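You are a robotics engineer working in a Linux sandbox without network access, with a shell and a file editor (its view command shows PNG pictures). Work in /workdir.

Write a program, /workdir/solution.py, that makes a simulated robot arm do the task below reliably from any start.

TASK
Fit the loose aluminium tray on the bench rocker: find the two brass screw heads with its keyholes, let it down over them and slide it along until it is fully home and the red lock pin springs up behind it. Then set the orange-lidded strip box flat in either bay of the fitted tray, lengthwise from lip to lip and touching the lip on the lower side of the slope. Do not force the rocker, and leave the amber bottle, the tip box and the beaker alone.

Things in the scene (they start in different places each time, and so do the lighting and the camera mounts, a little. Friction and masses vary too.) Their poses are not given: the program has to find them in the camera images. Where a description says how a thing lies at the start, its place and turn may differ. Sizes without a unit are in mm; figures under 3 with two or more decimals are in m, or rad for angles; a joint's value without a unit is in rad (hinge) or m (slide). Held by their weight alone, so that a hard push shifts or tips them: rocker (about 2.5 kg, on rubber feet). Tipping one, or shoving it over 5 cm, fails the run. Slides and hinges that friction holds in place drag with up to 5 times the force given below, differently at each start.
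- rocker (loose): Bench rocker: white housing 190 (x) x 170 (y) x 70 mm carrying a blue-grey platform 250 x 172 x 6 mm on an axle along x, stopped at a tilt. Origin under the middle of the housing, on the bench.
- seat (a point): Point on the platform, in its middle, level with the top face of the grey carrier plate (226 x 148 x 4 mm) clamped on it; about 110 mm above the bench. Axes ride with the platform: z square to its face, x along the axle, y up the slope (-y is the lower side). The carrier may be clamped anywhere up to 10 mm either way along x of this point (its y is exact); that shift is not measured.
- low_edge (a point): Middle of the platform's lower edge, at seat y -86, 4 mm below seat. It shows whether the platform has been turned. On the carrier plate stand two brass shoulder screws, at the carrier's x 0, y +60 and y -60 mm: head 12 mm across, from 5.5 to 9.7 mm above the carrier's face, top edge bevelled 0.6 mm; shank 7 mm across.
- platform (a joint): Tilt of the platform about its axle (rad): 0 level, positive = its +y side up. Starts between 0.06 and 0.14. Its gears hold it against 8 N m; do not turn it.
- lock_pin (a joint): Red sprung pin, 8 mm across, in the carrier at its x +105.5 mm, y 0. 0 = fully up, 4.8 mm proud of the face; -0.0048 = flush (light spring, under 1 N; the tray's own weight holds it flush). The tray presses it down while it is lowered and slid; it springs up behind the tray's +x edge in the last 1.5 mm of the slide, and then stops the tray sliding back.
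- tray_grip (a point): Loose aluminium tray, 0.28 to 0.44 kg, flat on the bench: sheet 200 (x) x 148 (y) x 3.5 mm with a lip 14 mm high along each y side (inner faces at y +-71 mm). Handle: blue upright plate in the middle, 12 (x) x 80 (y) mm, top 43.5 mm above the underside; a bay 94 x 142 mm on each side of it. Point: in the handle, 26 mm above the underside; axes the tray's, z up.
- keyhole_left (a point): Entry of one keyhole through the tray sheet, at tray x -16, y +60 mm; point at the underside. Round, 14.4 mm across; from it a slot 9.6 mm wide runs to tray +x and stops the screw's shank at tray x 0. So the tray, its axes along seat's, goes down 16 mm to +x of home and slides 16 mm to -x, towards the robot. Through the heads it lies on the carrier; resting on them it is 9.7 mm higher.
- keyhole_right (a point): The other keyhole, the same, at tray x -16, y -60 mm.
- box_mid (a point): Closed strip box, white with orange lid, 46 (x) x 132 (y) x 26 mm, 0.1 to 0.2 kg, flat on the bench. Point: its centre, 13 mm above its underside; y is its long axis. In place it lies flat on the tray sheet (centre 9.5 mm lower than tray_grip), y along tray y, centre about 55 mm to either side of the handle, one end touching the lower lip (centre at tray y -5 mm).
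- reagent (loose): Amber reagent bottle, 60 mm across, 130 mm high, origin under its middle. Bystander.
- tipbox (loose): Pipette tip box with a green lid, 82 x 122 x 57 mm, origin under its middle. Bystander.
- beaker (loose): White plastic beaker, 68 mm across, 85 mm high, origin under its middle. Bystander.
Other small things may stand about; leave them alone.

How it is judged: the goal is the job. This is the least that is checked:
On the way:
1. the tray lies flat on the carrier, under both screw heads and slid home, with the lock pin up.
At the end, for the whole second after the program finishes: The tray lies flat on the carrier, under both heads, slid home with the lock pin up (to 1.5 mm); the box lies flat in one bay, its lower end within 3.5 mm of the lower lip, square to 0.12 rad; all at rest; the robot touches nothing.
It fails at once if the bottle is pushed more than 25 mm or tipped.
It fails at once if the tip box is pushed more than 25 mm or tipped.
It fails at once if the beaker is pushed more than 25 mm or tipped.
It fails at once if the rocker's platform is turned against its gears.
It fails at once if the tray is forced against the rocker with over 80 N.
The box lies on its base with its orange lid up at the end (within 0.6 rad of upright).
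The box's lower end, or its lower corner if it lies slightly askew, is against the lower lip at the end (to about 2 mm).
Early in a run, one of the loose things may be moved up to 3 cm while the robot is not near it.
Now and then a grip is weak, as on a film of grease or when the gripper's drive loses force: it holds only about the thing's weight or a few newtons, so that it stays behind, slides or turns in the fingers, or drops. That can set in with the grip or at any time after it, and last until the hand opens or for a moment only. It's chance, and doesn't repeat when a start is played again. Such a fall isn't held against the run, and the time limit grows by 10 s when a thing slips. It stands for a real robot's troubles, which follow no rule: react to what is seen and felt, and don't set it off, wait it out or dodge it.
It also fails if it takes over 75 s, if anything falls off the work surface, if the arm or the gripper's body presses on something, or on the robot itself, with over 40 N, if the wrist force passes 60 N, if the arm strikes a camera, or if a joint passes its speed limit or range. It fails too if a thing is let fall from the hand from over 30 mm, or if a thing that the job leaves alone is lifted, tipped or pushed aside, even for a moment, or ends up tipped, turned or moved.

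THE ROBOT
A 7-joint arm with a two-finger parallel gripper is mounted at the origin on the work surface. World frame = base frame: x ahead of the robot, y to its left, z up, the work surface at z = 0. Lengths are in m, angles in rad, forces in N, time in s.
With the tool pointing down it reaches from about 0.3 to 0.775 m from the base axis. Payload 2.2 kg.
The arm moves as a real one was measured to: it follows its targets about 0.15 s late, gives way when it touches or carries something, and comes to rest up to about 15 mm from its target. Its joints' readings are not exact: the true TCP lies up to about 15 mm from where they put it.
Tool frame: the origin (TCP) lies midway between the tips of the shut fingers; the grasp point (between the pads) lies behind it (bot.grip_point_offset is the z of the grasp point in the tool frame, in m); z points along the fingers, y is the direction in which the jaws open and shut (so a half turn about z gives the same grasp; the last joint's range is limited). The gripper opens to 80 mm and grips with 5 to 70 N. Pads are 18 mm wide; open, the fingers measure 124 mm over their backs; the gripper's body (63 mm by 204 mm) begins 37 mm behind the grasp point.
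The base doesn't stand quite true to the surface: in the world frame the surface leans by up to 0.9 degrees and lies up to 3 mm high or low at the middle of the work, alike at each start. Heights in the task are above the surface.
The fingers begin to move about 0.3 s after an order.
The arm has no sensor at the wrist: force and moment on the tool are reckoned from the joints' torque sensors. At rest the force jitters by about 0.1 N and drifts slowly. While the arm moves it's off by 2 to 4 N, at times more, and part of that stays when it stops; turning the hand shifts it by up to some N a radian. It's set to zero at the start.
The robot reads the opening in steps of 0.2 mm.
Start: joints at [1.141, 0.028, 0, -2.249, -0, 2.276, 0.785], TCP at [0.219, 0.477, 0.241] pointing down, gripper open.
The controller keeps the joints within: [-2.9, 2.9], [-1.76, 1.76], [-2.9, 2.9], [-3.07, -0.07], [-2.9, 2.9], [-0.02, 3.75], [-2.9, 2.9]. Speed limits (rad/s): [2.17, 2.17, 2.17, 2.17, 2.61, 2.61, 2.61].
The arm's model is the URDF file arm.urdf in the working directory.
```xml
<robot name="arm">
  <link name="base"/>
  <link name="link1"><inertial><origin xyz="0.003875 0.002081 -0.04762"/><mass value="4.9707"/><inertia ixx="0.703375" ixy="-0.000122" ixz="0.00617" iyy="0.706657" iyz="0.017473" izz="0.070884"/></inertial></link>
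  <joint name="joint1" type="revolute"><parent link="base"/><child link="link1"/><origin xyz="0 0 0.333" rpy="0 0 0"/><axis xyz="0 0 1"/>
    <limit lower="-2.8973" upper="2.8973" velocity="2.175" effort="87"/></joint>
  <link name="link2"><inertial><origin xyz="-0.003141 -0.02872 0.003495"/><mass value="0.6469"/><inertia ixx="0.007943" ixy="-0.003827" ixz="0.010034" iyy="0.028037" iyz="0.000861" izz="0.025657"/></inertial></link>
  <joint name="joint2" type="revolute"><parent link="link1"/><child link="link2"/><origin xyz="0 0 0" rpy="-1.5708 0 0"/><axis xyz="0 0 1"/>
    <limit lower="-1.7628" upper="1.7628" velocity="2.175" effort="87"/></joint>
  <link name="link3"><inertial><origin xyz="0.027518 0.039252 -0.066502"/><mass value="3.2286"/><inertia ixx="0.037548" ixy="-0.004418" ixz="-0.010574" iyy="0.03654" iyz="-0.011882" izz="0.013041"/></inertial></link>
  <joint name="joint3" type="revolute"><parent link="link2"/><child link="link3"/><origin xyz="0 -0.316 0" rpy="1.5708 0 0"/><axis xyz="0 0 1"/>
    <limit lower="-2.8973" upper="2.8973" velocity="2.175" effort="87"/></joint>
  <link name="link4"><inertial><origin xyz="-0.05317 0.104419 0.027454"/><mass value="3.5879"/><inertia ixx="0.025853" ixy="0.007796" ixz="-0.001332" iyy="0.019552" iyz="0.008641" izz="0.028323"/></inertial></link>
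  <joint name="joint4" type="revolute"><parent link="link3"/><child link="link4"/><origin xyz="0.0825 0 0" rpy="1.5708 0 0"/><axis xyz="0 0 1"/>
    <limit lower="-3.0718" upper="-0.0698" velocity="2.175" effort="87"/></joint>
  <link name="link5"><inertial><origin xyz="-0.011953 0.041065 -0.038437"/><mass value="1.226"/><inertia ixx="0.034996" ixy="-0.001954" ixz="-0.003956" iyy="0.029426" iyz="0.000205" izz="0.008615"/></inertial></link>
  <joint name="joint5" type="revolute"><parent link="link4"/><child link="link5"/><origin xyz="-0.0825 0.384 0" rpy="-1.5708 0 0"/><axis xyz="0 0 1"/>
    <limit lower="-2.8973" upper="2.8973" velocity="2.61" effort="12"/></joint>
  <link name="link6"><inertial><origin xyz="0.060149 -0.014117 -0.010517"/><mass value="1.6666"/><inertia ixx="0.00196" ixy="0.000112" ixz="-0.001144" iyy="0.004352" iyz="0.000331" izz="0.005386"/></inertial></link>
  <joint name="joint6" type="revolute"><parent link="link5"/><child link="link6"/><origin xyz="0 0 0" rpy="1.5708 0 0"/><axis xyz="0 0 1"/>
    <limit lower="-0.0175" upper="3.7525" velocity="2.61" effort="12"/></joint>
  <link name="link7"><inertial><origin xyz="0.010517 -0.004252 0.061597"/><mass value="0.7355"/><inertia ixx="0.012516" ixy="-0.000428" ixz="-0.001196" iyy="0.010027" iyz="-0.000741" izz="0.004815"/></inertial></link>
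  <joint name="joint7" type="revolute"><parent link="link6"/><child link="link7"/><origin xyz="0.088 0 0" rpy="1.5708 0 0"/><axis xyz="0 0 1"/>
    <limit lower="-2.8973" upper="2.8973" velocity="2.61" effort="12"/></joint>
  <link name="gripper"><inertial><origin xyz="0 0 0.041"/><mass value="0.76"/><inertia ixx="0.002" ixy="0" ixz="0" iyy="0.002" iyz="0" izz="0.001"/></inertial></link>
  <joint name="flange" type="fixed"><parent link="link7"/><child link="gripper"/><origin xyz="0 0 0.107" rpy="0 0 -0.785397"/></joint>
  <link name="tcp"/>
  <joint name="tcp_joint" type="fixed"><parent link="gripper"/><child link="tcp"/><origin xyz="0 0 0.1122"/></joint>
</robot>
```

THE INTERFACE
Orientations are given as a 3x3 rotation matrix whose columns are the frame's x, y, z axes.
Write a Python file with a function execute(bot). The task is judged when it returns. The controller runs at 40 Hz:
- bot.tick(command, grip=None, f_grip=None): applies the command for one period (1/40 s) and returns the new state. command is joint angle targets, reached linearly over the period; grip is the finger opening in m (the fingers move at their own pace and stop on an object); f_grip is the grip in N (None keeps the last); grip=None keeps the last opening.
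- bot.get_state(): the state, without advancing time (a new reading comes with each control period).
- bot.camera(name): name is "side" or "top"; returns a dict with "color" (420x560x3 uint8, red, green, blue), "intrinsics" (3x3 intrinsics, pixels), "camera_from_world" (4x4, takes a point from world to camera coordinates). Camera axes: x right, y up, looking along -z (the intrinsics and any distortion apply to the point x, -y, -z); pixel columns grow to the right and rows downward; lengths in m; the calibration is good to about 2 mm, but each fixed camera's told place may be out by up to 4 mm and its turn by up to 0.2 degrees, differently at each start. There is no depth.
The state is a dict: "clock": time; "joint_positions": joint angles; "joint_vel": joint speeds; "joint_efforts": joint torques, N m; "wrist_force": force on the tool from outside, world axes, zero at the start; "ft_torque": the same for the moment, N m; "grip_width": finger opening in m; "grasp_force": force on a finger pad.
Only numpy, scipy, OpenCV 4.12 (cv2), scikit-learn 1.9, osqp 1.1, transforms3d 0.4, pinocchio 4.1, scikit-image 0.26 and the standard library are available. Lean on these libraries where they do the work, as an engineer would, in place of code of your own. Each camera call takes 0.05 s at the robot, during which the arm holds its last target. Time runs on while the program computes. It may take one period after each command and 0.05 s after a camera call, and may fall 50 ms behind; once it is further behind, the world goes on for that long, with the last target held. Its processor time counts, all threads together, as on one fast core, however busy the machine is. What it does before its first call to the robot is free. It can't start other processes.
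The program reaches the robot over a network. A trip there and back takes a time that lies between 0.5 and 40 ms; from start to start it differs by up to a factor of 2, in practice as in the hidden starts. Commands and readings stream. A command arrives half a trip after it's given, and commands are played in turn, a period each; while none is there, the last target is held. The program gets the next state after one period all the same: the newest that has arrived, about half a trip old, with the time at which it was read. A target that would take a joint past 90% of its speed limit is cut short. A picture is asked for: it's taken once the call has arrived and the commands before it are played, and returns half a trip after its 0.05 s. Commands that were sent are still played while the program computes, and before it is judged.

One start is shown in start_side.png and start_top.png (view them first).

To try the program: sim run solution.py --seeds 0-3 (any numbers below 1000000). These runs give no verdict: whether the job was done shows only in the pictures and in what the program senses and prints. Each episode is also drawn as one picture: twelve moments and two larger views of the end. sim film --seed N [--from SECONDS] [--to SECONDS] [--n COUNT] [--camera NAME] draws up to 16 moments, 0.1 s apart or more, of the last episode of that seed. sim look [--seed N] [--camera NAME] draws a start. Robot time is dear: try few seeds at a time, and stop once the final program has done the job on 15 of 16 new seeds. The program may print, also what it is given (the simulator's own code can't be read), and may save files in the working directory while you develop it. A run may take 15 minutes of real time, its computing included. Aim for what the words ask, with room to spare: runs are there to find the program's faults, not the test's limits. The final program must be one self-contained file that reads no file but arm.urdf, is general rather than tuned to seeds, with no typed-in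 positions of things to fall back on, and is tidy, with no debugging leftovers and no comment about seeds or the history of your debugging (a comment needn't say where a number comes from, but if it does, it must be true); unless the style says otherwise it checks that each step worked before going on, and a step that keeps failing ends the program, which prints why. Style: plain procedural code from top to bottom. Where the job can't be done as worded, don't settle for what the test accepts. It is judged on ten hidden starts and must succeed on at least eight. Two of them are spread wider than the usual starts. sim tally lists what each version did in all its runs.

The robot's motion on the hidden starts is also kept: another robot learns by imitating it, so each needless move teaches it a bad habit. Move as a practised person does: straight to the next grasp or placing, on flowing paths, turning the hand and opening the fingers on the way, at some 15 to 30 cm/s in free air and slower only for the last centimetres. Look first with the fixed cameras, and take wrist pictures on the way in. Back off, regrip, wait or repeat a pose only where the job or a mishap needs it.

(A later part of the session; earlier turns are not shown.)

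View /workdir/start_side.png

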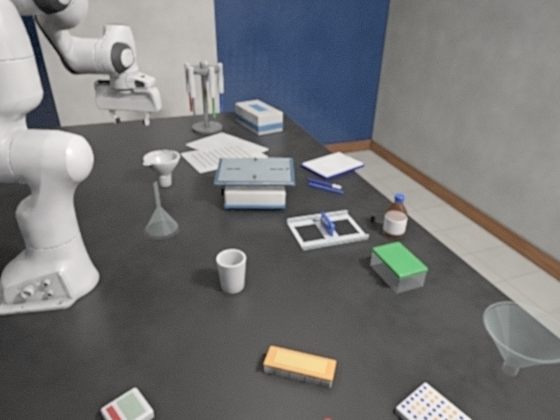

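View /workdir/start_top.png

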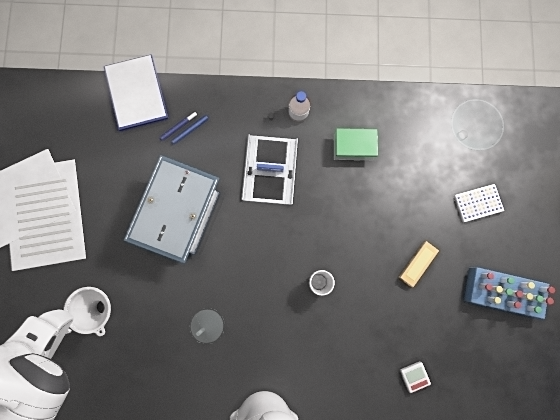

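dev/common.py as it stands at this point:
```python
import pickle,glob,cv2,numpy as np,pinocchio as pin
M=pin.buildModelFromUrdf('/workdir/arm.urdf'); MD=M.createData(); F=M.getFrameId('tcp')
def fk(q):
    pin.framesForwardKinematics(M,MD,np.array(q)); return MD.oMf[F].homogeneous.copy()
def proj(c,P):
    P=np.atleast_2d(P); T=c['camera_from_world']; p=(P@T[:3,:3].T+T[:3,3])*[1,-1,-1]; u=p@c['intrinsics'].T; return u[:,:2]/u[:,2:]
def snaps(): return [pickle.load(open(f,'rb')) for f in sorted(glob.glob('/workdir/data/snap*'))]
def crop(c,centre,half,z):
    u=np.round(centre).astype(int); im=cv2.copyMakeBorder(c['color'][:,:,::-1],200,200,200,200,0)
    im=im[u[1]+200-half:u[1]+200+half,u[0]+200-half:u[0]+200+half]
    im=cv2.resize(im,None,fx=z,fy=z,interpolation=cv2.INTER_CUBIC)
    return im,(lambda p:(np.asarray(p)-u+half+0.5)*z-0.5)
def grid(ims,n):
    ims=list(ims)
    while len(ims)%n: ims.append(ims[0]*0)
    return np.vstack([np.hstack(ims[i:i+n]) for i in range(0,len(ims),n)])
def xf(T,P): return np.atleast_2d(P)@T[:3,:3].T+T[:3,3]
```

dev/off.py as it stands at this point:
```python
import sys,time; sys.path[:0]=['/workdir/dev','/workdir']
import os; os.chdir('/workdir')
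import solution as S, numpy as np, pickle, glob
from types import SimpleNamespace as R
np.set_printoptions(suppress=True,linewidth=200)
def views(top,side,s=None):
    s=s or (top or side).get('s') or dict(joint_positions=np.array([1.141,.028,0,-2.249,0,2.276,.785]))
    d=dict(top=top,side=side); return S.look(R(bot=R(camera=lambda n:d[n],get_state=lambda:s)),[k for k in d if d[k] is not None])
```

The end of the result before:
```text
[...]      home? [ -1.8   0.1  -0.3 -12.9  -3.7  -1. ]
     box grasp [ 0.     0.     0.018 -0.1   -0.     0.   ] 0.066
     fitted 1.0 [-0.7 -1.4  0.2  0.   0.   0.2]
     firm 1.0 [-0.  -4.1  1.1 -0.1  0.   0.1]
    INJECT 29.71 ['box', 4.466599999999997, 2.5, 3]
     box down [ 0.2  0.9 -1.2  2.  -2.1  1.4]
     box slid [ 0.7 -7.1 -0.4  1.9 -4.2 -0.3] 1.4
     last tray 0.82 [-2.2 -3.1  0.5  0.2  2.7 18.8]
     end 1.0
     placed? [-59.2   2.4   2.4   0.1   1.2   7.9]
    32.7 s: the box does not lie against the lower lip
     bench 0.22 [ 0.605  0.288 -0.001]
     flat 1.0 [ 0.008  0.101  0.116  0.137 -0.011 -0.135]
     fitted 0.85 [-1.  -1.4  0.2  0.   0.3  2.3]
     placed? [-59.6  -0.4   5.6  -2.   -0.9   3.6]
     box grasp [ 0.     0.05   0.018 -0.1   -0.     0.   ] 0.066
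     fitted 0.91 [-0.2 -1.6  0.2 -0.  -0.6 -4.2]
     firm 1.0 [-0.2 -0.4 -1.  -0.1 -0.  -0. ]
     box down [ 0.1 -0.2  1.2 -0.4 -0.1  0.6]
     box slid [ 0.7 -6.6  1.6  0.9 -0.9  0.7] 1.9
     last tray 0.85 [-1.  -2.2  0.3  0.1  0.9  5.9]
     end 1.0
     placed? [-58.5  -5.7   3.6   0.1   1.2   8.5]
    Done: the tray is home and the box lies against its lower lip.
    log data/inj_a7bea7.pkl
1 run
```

```bash
cd /workdir/dev; cat ov.py; cat > t20.py <<'E'
import sys
from common import *; from off import *; from ov import overlay
L,P,N=pickle.load(open('/workdir/data/'+sys.argv[1]+'.pkl','rb'))
for i,p in enumerate(P): print(i,p['name'],round(p['s']['clock'],1),end='; ')
v=views(P[0],P[1]); seat,sh=S.find_seat(v); print('\nseat',S.seen_from(S.BENCH,seat).round(4),sh)
E
python t20.py inj_a7bea7
```

```text
from off import *
from common import crop,proj,grid
import cv2
def overlay(p,shape,T,shift,half=50,z=6,centre=None):
    v=views(p if p['name']=='top' else None,p if p['name']=='side' else None)[0]
    im,f=crop(p,S.project(v,T[:3,3] if centre is None else centre),half,z)
    X,n,rate,off,w=S.measure(shape,T,v,shift,1.5)
    for x,nn,o,ww in zip(X,n,off,w):
        a,b=f(S.project(v,x)+shift+np.outer([-1.3,1.3],nn[::-1]*[1,-1]))
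        cv2.line(im,tuple((a*16).astype(int)),tuple((b*16).astype(int)),(255,128,0) if ww<.3 else (0,255,0) if abs(o)<.5 else (0,0,255),1,cv2.LINE_AA,4)
    cv2.putText(im,'%.1f'%p['s']['clock'],(5,20),0,.6,(0,255,255)); return im
0 top 0.1; 1 side 0.1; 2 side 3.7; 3 top 4.9; 4 side 4.9; 5 top 8.0; 6 side 8.0; 7 side 9.6; 8 top 10.8; 9 side 10.8; 10 top 14.2; 11 side 14.2; 12 top 15.4; 13 side 15.5; 14 top 17.2; 15 side 17.2; 16 top 21.1; 17 side 21.1; 18 top 25.1; 19 top 28.9; 20 side 29.0; 21 top 32.7; 22 side 32.7; 23 top 33.5; 24 side 33.5; 25 top 35.5; 26 side 35.6; 27 top 38.5; 28 top 40.1; 29 side 40.2; 30 top 43.7; 31 side 43.7; 
seat [ 0.0681  0.0957  0.11    0.1387 -0.0102 -0.1407] {'top': array([-0.60328228, -1.02143593]), 'side': array([-1.04038491,  0.33193989])}
```

```bash
cd /workdir/dev; cat > t20.py <<'E'
import sys
from common import *; from off import *; from ov import overlay
L,P,N=pickle.load(open('/workdir/data/'+sys.argv[1]+'.pkl','rb'))
v=views(P[0],P[1]); seat,sh=S.find_seat(v); print('\nseat',S.seen_from(S.BENCH,seat).round(4),sh)
ims=[overlay(P[i],S.CARRIER,seat,sh[P[i]['name']],half=50,z=7) for i in (0,1)]
T=S.fit(S.TRAY,seat@S.pose((.016,0,.021)),views(P[10],P[11]),S.HELD,sh)[0]
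ims+=[overlay(P[i],S.TRAY,T,sh[P[i]['name']],half=50,z=7) for i in (10,11)]
for i in (16,23,25,30):
    for sp in (S.LYING,S.FLAT):
        T,s,_=S.fit(S.TRAY,seat,views(P[i],P[i+1]),sp,sh); print(i,round(s,2),(S.seen_from(seat,T)*1e3).round(1))
    T,s,_=S.fit(S.TRAY,seat,views(P[i],None),S.LYING,sh); print(' top',round(s,2),(S.seen_from(seat,T)*1e3).round(1))
    T,s,_=S.fit(S.TRAY,seat,views(None,P[i+1]),S.LYING,sh); print(' side',round(s,2),(S.seen_from(seat,T)*1e3).round(1))
T=S.fit(S.TRAY,seat,views(P[18],None),S.LYING,sh)[0]
ims+=[overlay(P[18],S.TRAY,T,sh['top'],half=50,z=7),overlay(P[18],S.CARRIER,seat,sh['top'],half=50,z=7)]
cv2.imwrite('/tmp/a.png',grid(ims,2))
E
python t20.py inj_a7bea7
```

View /tmp/a.png

```text

seat [ 0.0681  0.0957  0.11    0.1387 -0.0102 -0.1407] {'top': array([-0.60328228, -1.02143593]), 'side': array([-1.04038491,  0.33193989])}
16 0.96 [-1.9 -0.1  0.   0.   0.6  4. ]
16 0.96 [ -1.8   0.1  -0.3 -12.9  -3.7  -1. ]
 top 0.0 [ 0.  0.  0.  0. -0. -0.]
 side 0.96 [-1.9 -0.1  0.   0.   0.6  4. ]
23 0.79 [-2.3 -2.8  0.4  0.1  2.2 14.9]
23 0.76 [-2.1 -2.7 -0.3 -7.1 -5.  14.2]
 top 0.3 [ 0.5 -1.8  0.3 -0.  -0.4 -3. ]
 side 0.79 [-2.5 -3.1  0.5  0.1  1.6 11.3]
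25 0.85 [-1.  -1.5  0.2  0.   0.4  2.8]
25 0.85 [ -0.7  -1.4  -1.4  -8.  -12.9   3.2]
 top 0.9 [-0.6 -1.4  0.2  0.   0.1  0.9]
 side 0.79 [-2.4 -3.4  0.5  0.1  2.1 14.3]
30 0.85 [-1.  -2.2  0.3  0.1  0.9  6.1]
30 0.83 [-0.8 -2.2 -1.  -7.6 -9.5  7.1]
 top 0.9 [-0.2 -1.8  0.3 -0.  -0.5 -3.3]
 side 0.79 [-2.4 -2.7  0.4  0.1  1.   7.2]
```

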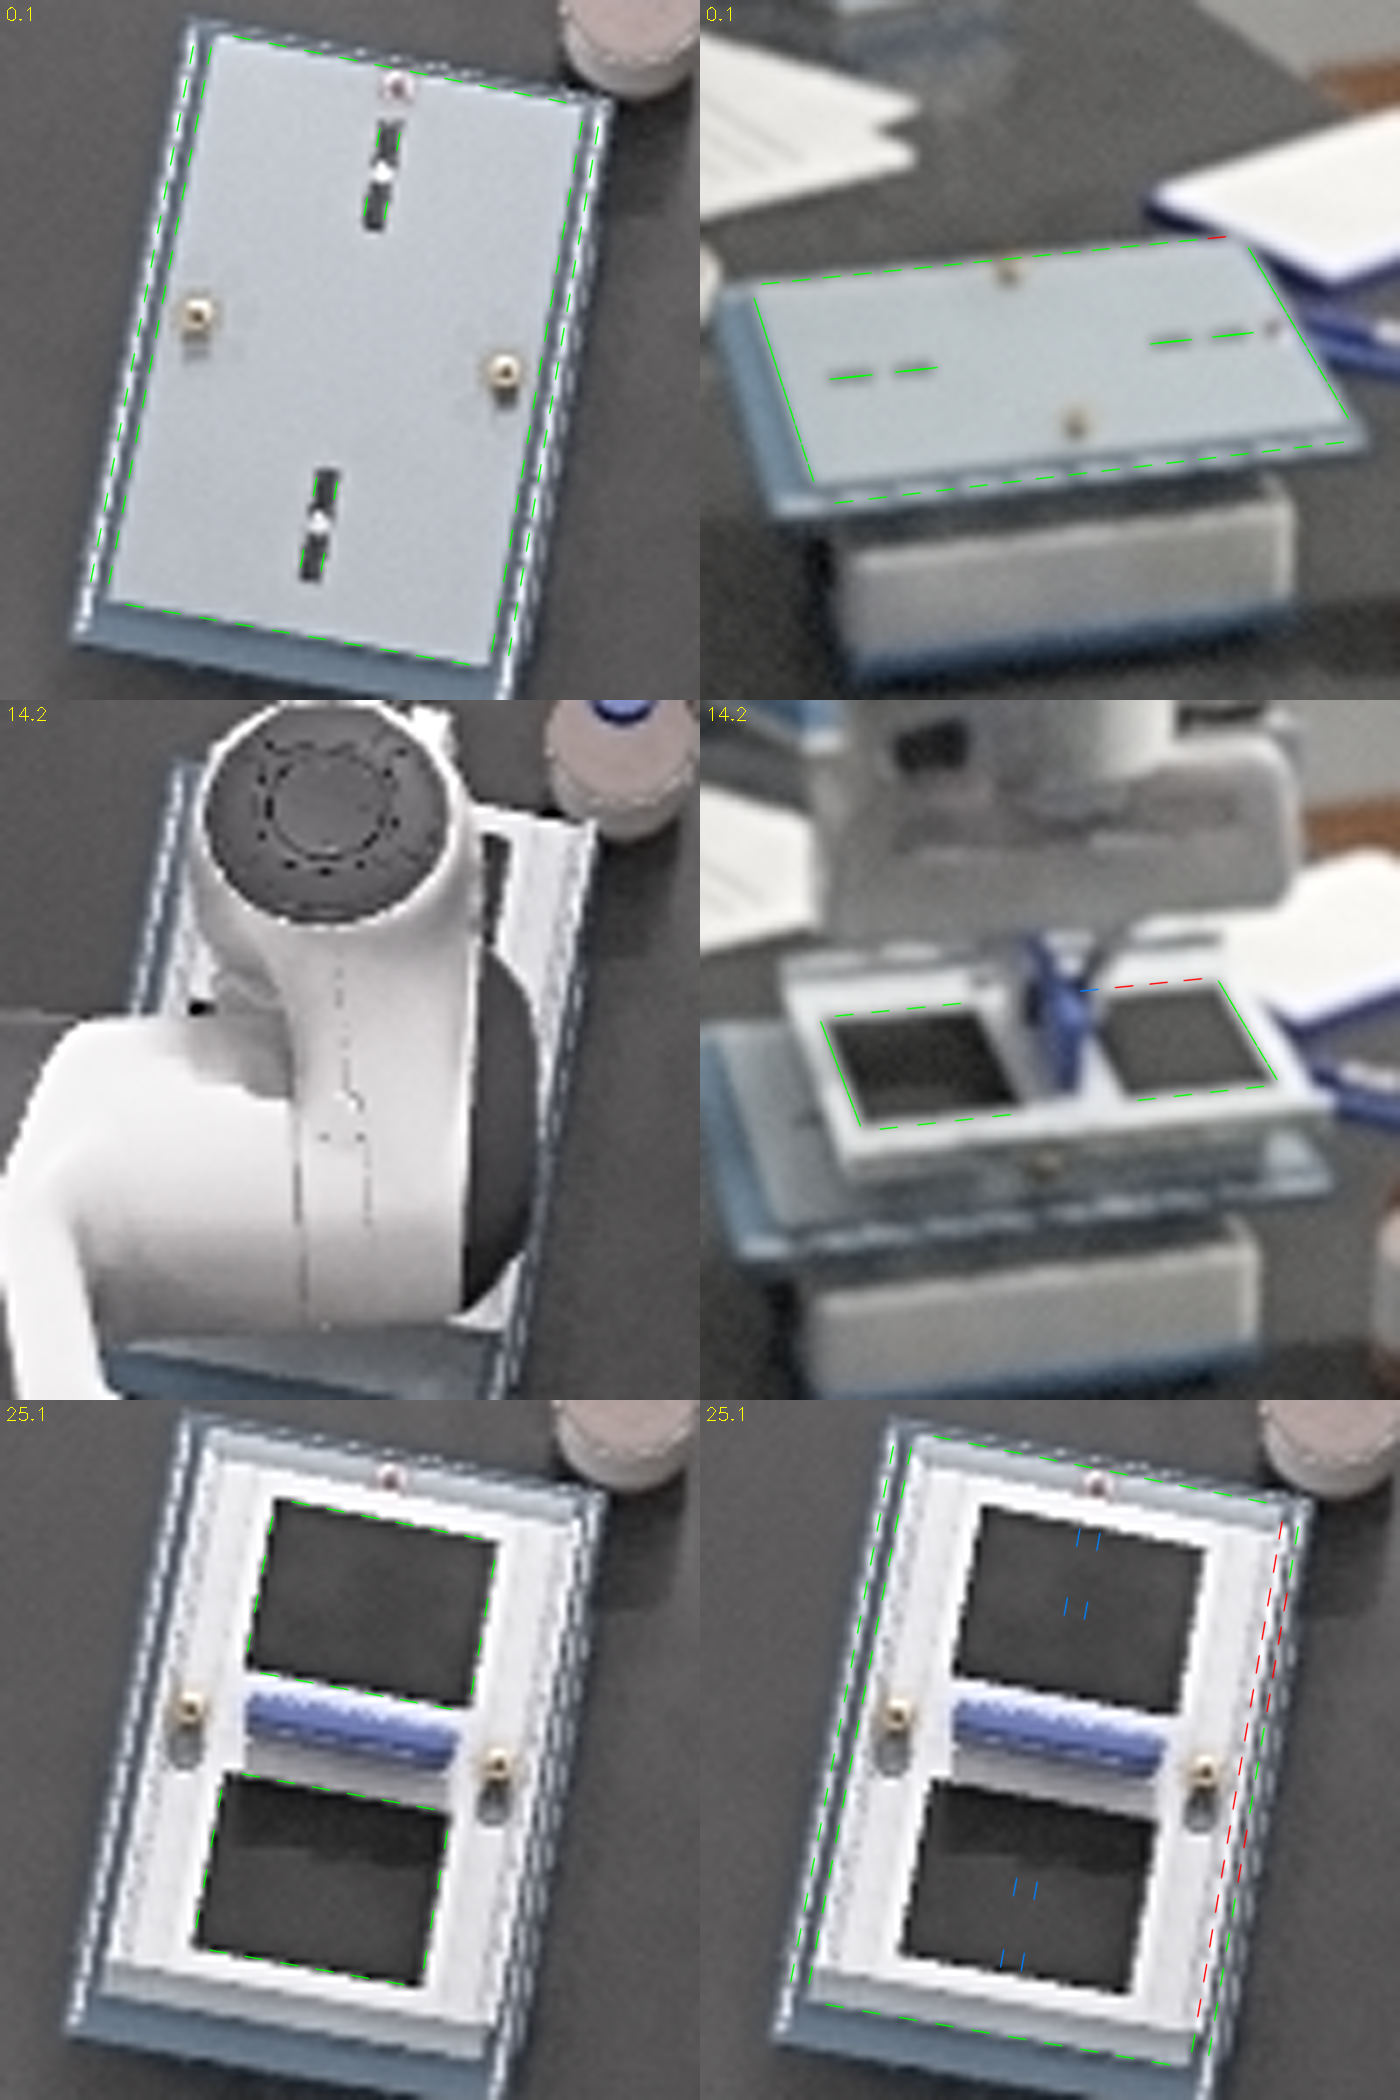

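```bash
cd /workdir/dev; cat > t21.py <<'E'
import sys
from common import *; from off import *
fs=['run_'+k for k in '09f20d c09d9d 57c138 5a2fea 6b7642 a6d625 e752d8 68fb96 f23387 c83421 068575 4a81f4 8423b8 36f476'.split()]
jobs=[(f,5,'t') for f in fs]+[('inj_a7bea7',10,'t'),('inj_663f27',10,'t')]+[(f,10,'b') for f in fs[7:13]+[fs[2]]]+[('inj_a7bea7',19,'b')]
for f,i,k in jobs:
    L,P,N=pickle.load(open('/workdir/data/'+f+'.pkl','rb'))
    v=views(P[0],P[1]); seat,sh=S.find_seat(v)
    H=S.hand_pose(P[i]['s']['joint_positions']).copy(); shape=S.TRAY if k=='t' else S.BOX
    c=[H@np.linalg.inv(S.pose((0,s,.029 if k=='t' else .018),roll=-.1)@fl) for fl in (np.eye(4),S.HALF_TURN) for s in ([0] if k=='t' else np.arange(0,.051,.01))]
    E=min(c,key=lambda T:abs(S.seen_from(seat,T)[[1,5]]).sum())
    vv=views(P[i],P[i+1]); n=len(S.measure(shape,E,vv[0],sh['top'],2)[0])
    g=lambda vs,sp,dz=0:(S.seen_from(E,S.fit(shape,E@S.pose((0,0,dz)),vs,sp,sh)[0])*1e3)[:3].round(1)
    tight=(.003,.004,.0005,.002,.001,.002)
    print(k,f,'%2d'%n,'both',g(vv,S.HELD),'side',g(vv[1:],S.HELD),'side tight',g(vv[1:],tight,.0008),'both tight',g(vv,tight,.0008),'top',g(vv[:1],tight,0))
E
python t21.py
```

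```text
t run_09f20d  8 both [ 1.8 -0.9  0.2] side [ 1.3  0.6 -0.1] side tight [ 0.8 -0.9  0.8] both tight [ 1.6 -1.1  0.6] top [ 3.5 -1.2  0.1]
t run_c09d9d  6 both [ 0.2 -4.5  0.4] side [ 0.3 -3.4 -0.2] side tight [-0.  -5.4  1.1] both tight [ 0.1 -4.7  0.8] top [ 0.4 -4.4  0.3]
t run_57c138  5 both [-3.1 -5.6  2. ] side [-3.1 -2.9  0.7] side tight [-3.1 -3.7  1.1] both tight [-3.1 -5.3  1.7] top [-2.6 -5.5  0.5]
t run_5a2fea  6 both [-1.2 -6.   1. ] side [-1.3 -4.5  0.1] side tight [-1.4 -6.6  1.4] both tight [-1.3 -6.2  1.2] top [-0.7 -6.   0.6]
t run_6b7642  6 both [-0.4 -3.2  0.2] side [-0.6 -2.8  0. ] side tight [-0.9 -4.6  1.1] both tight [-0.6 -3.4  0.7] top [ 0.4 -3.2  0.2]
t run_a6d625  8 both [-3.  -0.5  0.1] side [-3.1  1.9 -0.8] side tight [-4.5 -0.3  0.7] both tight [-3.5 -0.7  0.6] top [-1.6 -0.9  0.1]
t run_e752d8  6 both [-1.3 -5.2  1.1] side [-1.6 -2.9 -0.2] side tight [-1.4 -5.2  1.2] both tight [-1.3 -5.3  1.3] top [-0.6 -5.1  0.6]
t run_68fb96  8 both [-1.6 -7.5  2.1] side [-1.5 -3.2 -0.1] side tight [-1.7 -5.6  1.3] both tight [-1.6 -7.4  1.9] top [-1.  -7.4  0.9]
t run_f23387  7 both [-2.8  2.7  0.5] side [-3.6  0.1  1.7] side tight [-3.4  1.4  0.9] both tight [-2.9  2.6  0.6] top [-2.3  2.8 -0.2]
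t run_c83421  8 both [ 1.2 -1.6  1.5] side [1.1 0.5 0.2] side tight [ 1.2 -0.4  0.8] both tight [ 1.2 -1.5  1.3] top [ 1.1 -1.6  0.2]
t run_068575  6 both [ 2.1 -2.2  0.9] side [ 2.  -2.4  1. ] side tight [ 2.  -2.5  1.1] both tight [ 2.1 -2.2  1. ] top [ 2.2 -2.1  0.2]
t run_4a81f4  3 both [-2.7 -2.1  1.1] side [-1.9 -0.  -0.1] side tight [-2.6 -1.5  0.9] both tight [-2.7 -2.1  1.1] top [-1.7 -2.2  0.2]
t run_8423b8  6 both [-1.  -4.2 -0.1] side [-1.2 -3.9 -0.2] side tight [-1.3 -6.5  1.4] both tight [-1.  -4.5  0.7] top [ 0.2 -4.1  0.5]
t run_36f476  5 both [-3.  -0.   0.6] side [-2.8  0.8  0.2] side tight [-3.2 -0.1  0.8] both tight [-3.1 -0.1  0.8] top [-1.3 -0.1  0. ]
t inj_a7bea7  0 both [-0.2 -1.  -1. ] side [-0.2 -1.  -1. ] side tight [-1.1 -4.   1.1] both tight [-1.1 -4.   1.1] top [ 0.  0. -0.]
t inj_663f27  6 both [-1.  -6.1  2.3] side [-1.2 -2.5  0.3] side tight [-1.2 -4.   1.2] both tight [-1.  -5.9  1.9] top [ 0.3 -5.9  0.7]
b run_68fb96  6 both [-1.2 -4.2  1.9] side [-1.   0.3  0.4] side tight [-1.1 -0.3  0.8] both tight [-1.2 -4.4  1.3] top [-0.8 -4.7  0.6]
b run_f23387  7 both [-2.9  5.4  0. ] side [-2.9  2.2  0.7] side tight [-2.8  2.2  0.7] both tight [-3.   5.2  0.4] top [-2.1  5.3 -0.4]
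b run_c83421  5 both [ 0.8 -2.9  1.2] side [ 0.3 -0.  -0. ] side tight [ 0.6 -1.   0.9] both tight [ 0.8 -2.8  1.3] top [ 0.8 -3.2  0.5]
b run_068575  4 both [ 1.9 -3.2  0.9] side [ 1.4 -0.6 -0.3] side tight [ 1.5 -2.   0.9] both tight [ 1.9 -3.4  1.1] top [ 2.  -3.7  0.3]
b run_4a81f4  3 both [-0.9 -1.8  1.1] side [-0.2  0.6  0. ] side tight [-0.6 -0.3  0.8] both tight [-0.7 -1.8  1.1] top [-0.8 -2.1  0.2]
b run_8423b8  3 both [0.3 0.2 1. ] side [0.3 1.1 0.6] side tight [0.4 0.9 0.7] both tight [0.3 0.3 0.8] top [-0.2 -0.5  0.1]
b run_57c138  7 both [-2.2 -5.9  2. ] side [-1.8 -0.4 -0.1] side tight [-1.8 -1.7  0.9] both tight [-2.3 -6.3  1.3] top [-2.2 -6.3  0.6]
b inj_a7bea7  1 both [-0.  -4.1  1.1] side [ 0.4 -1.3 -0.2] side tight [-0.  -2.7  1.1] both tight [ 0.  -4.5  1.5] top [ 0.8 -4.8  0.7]
```

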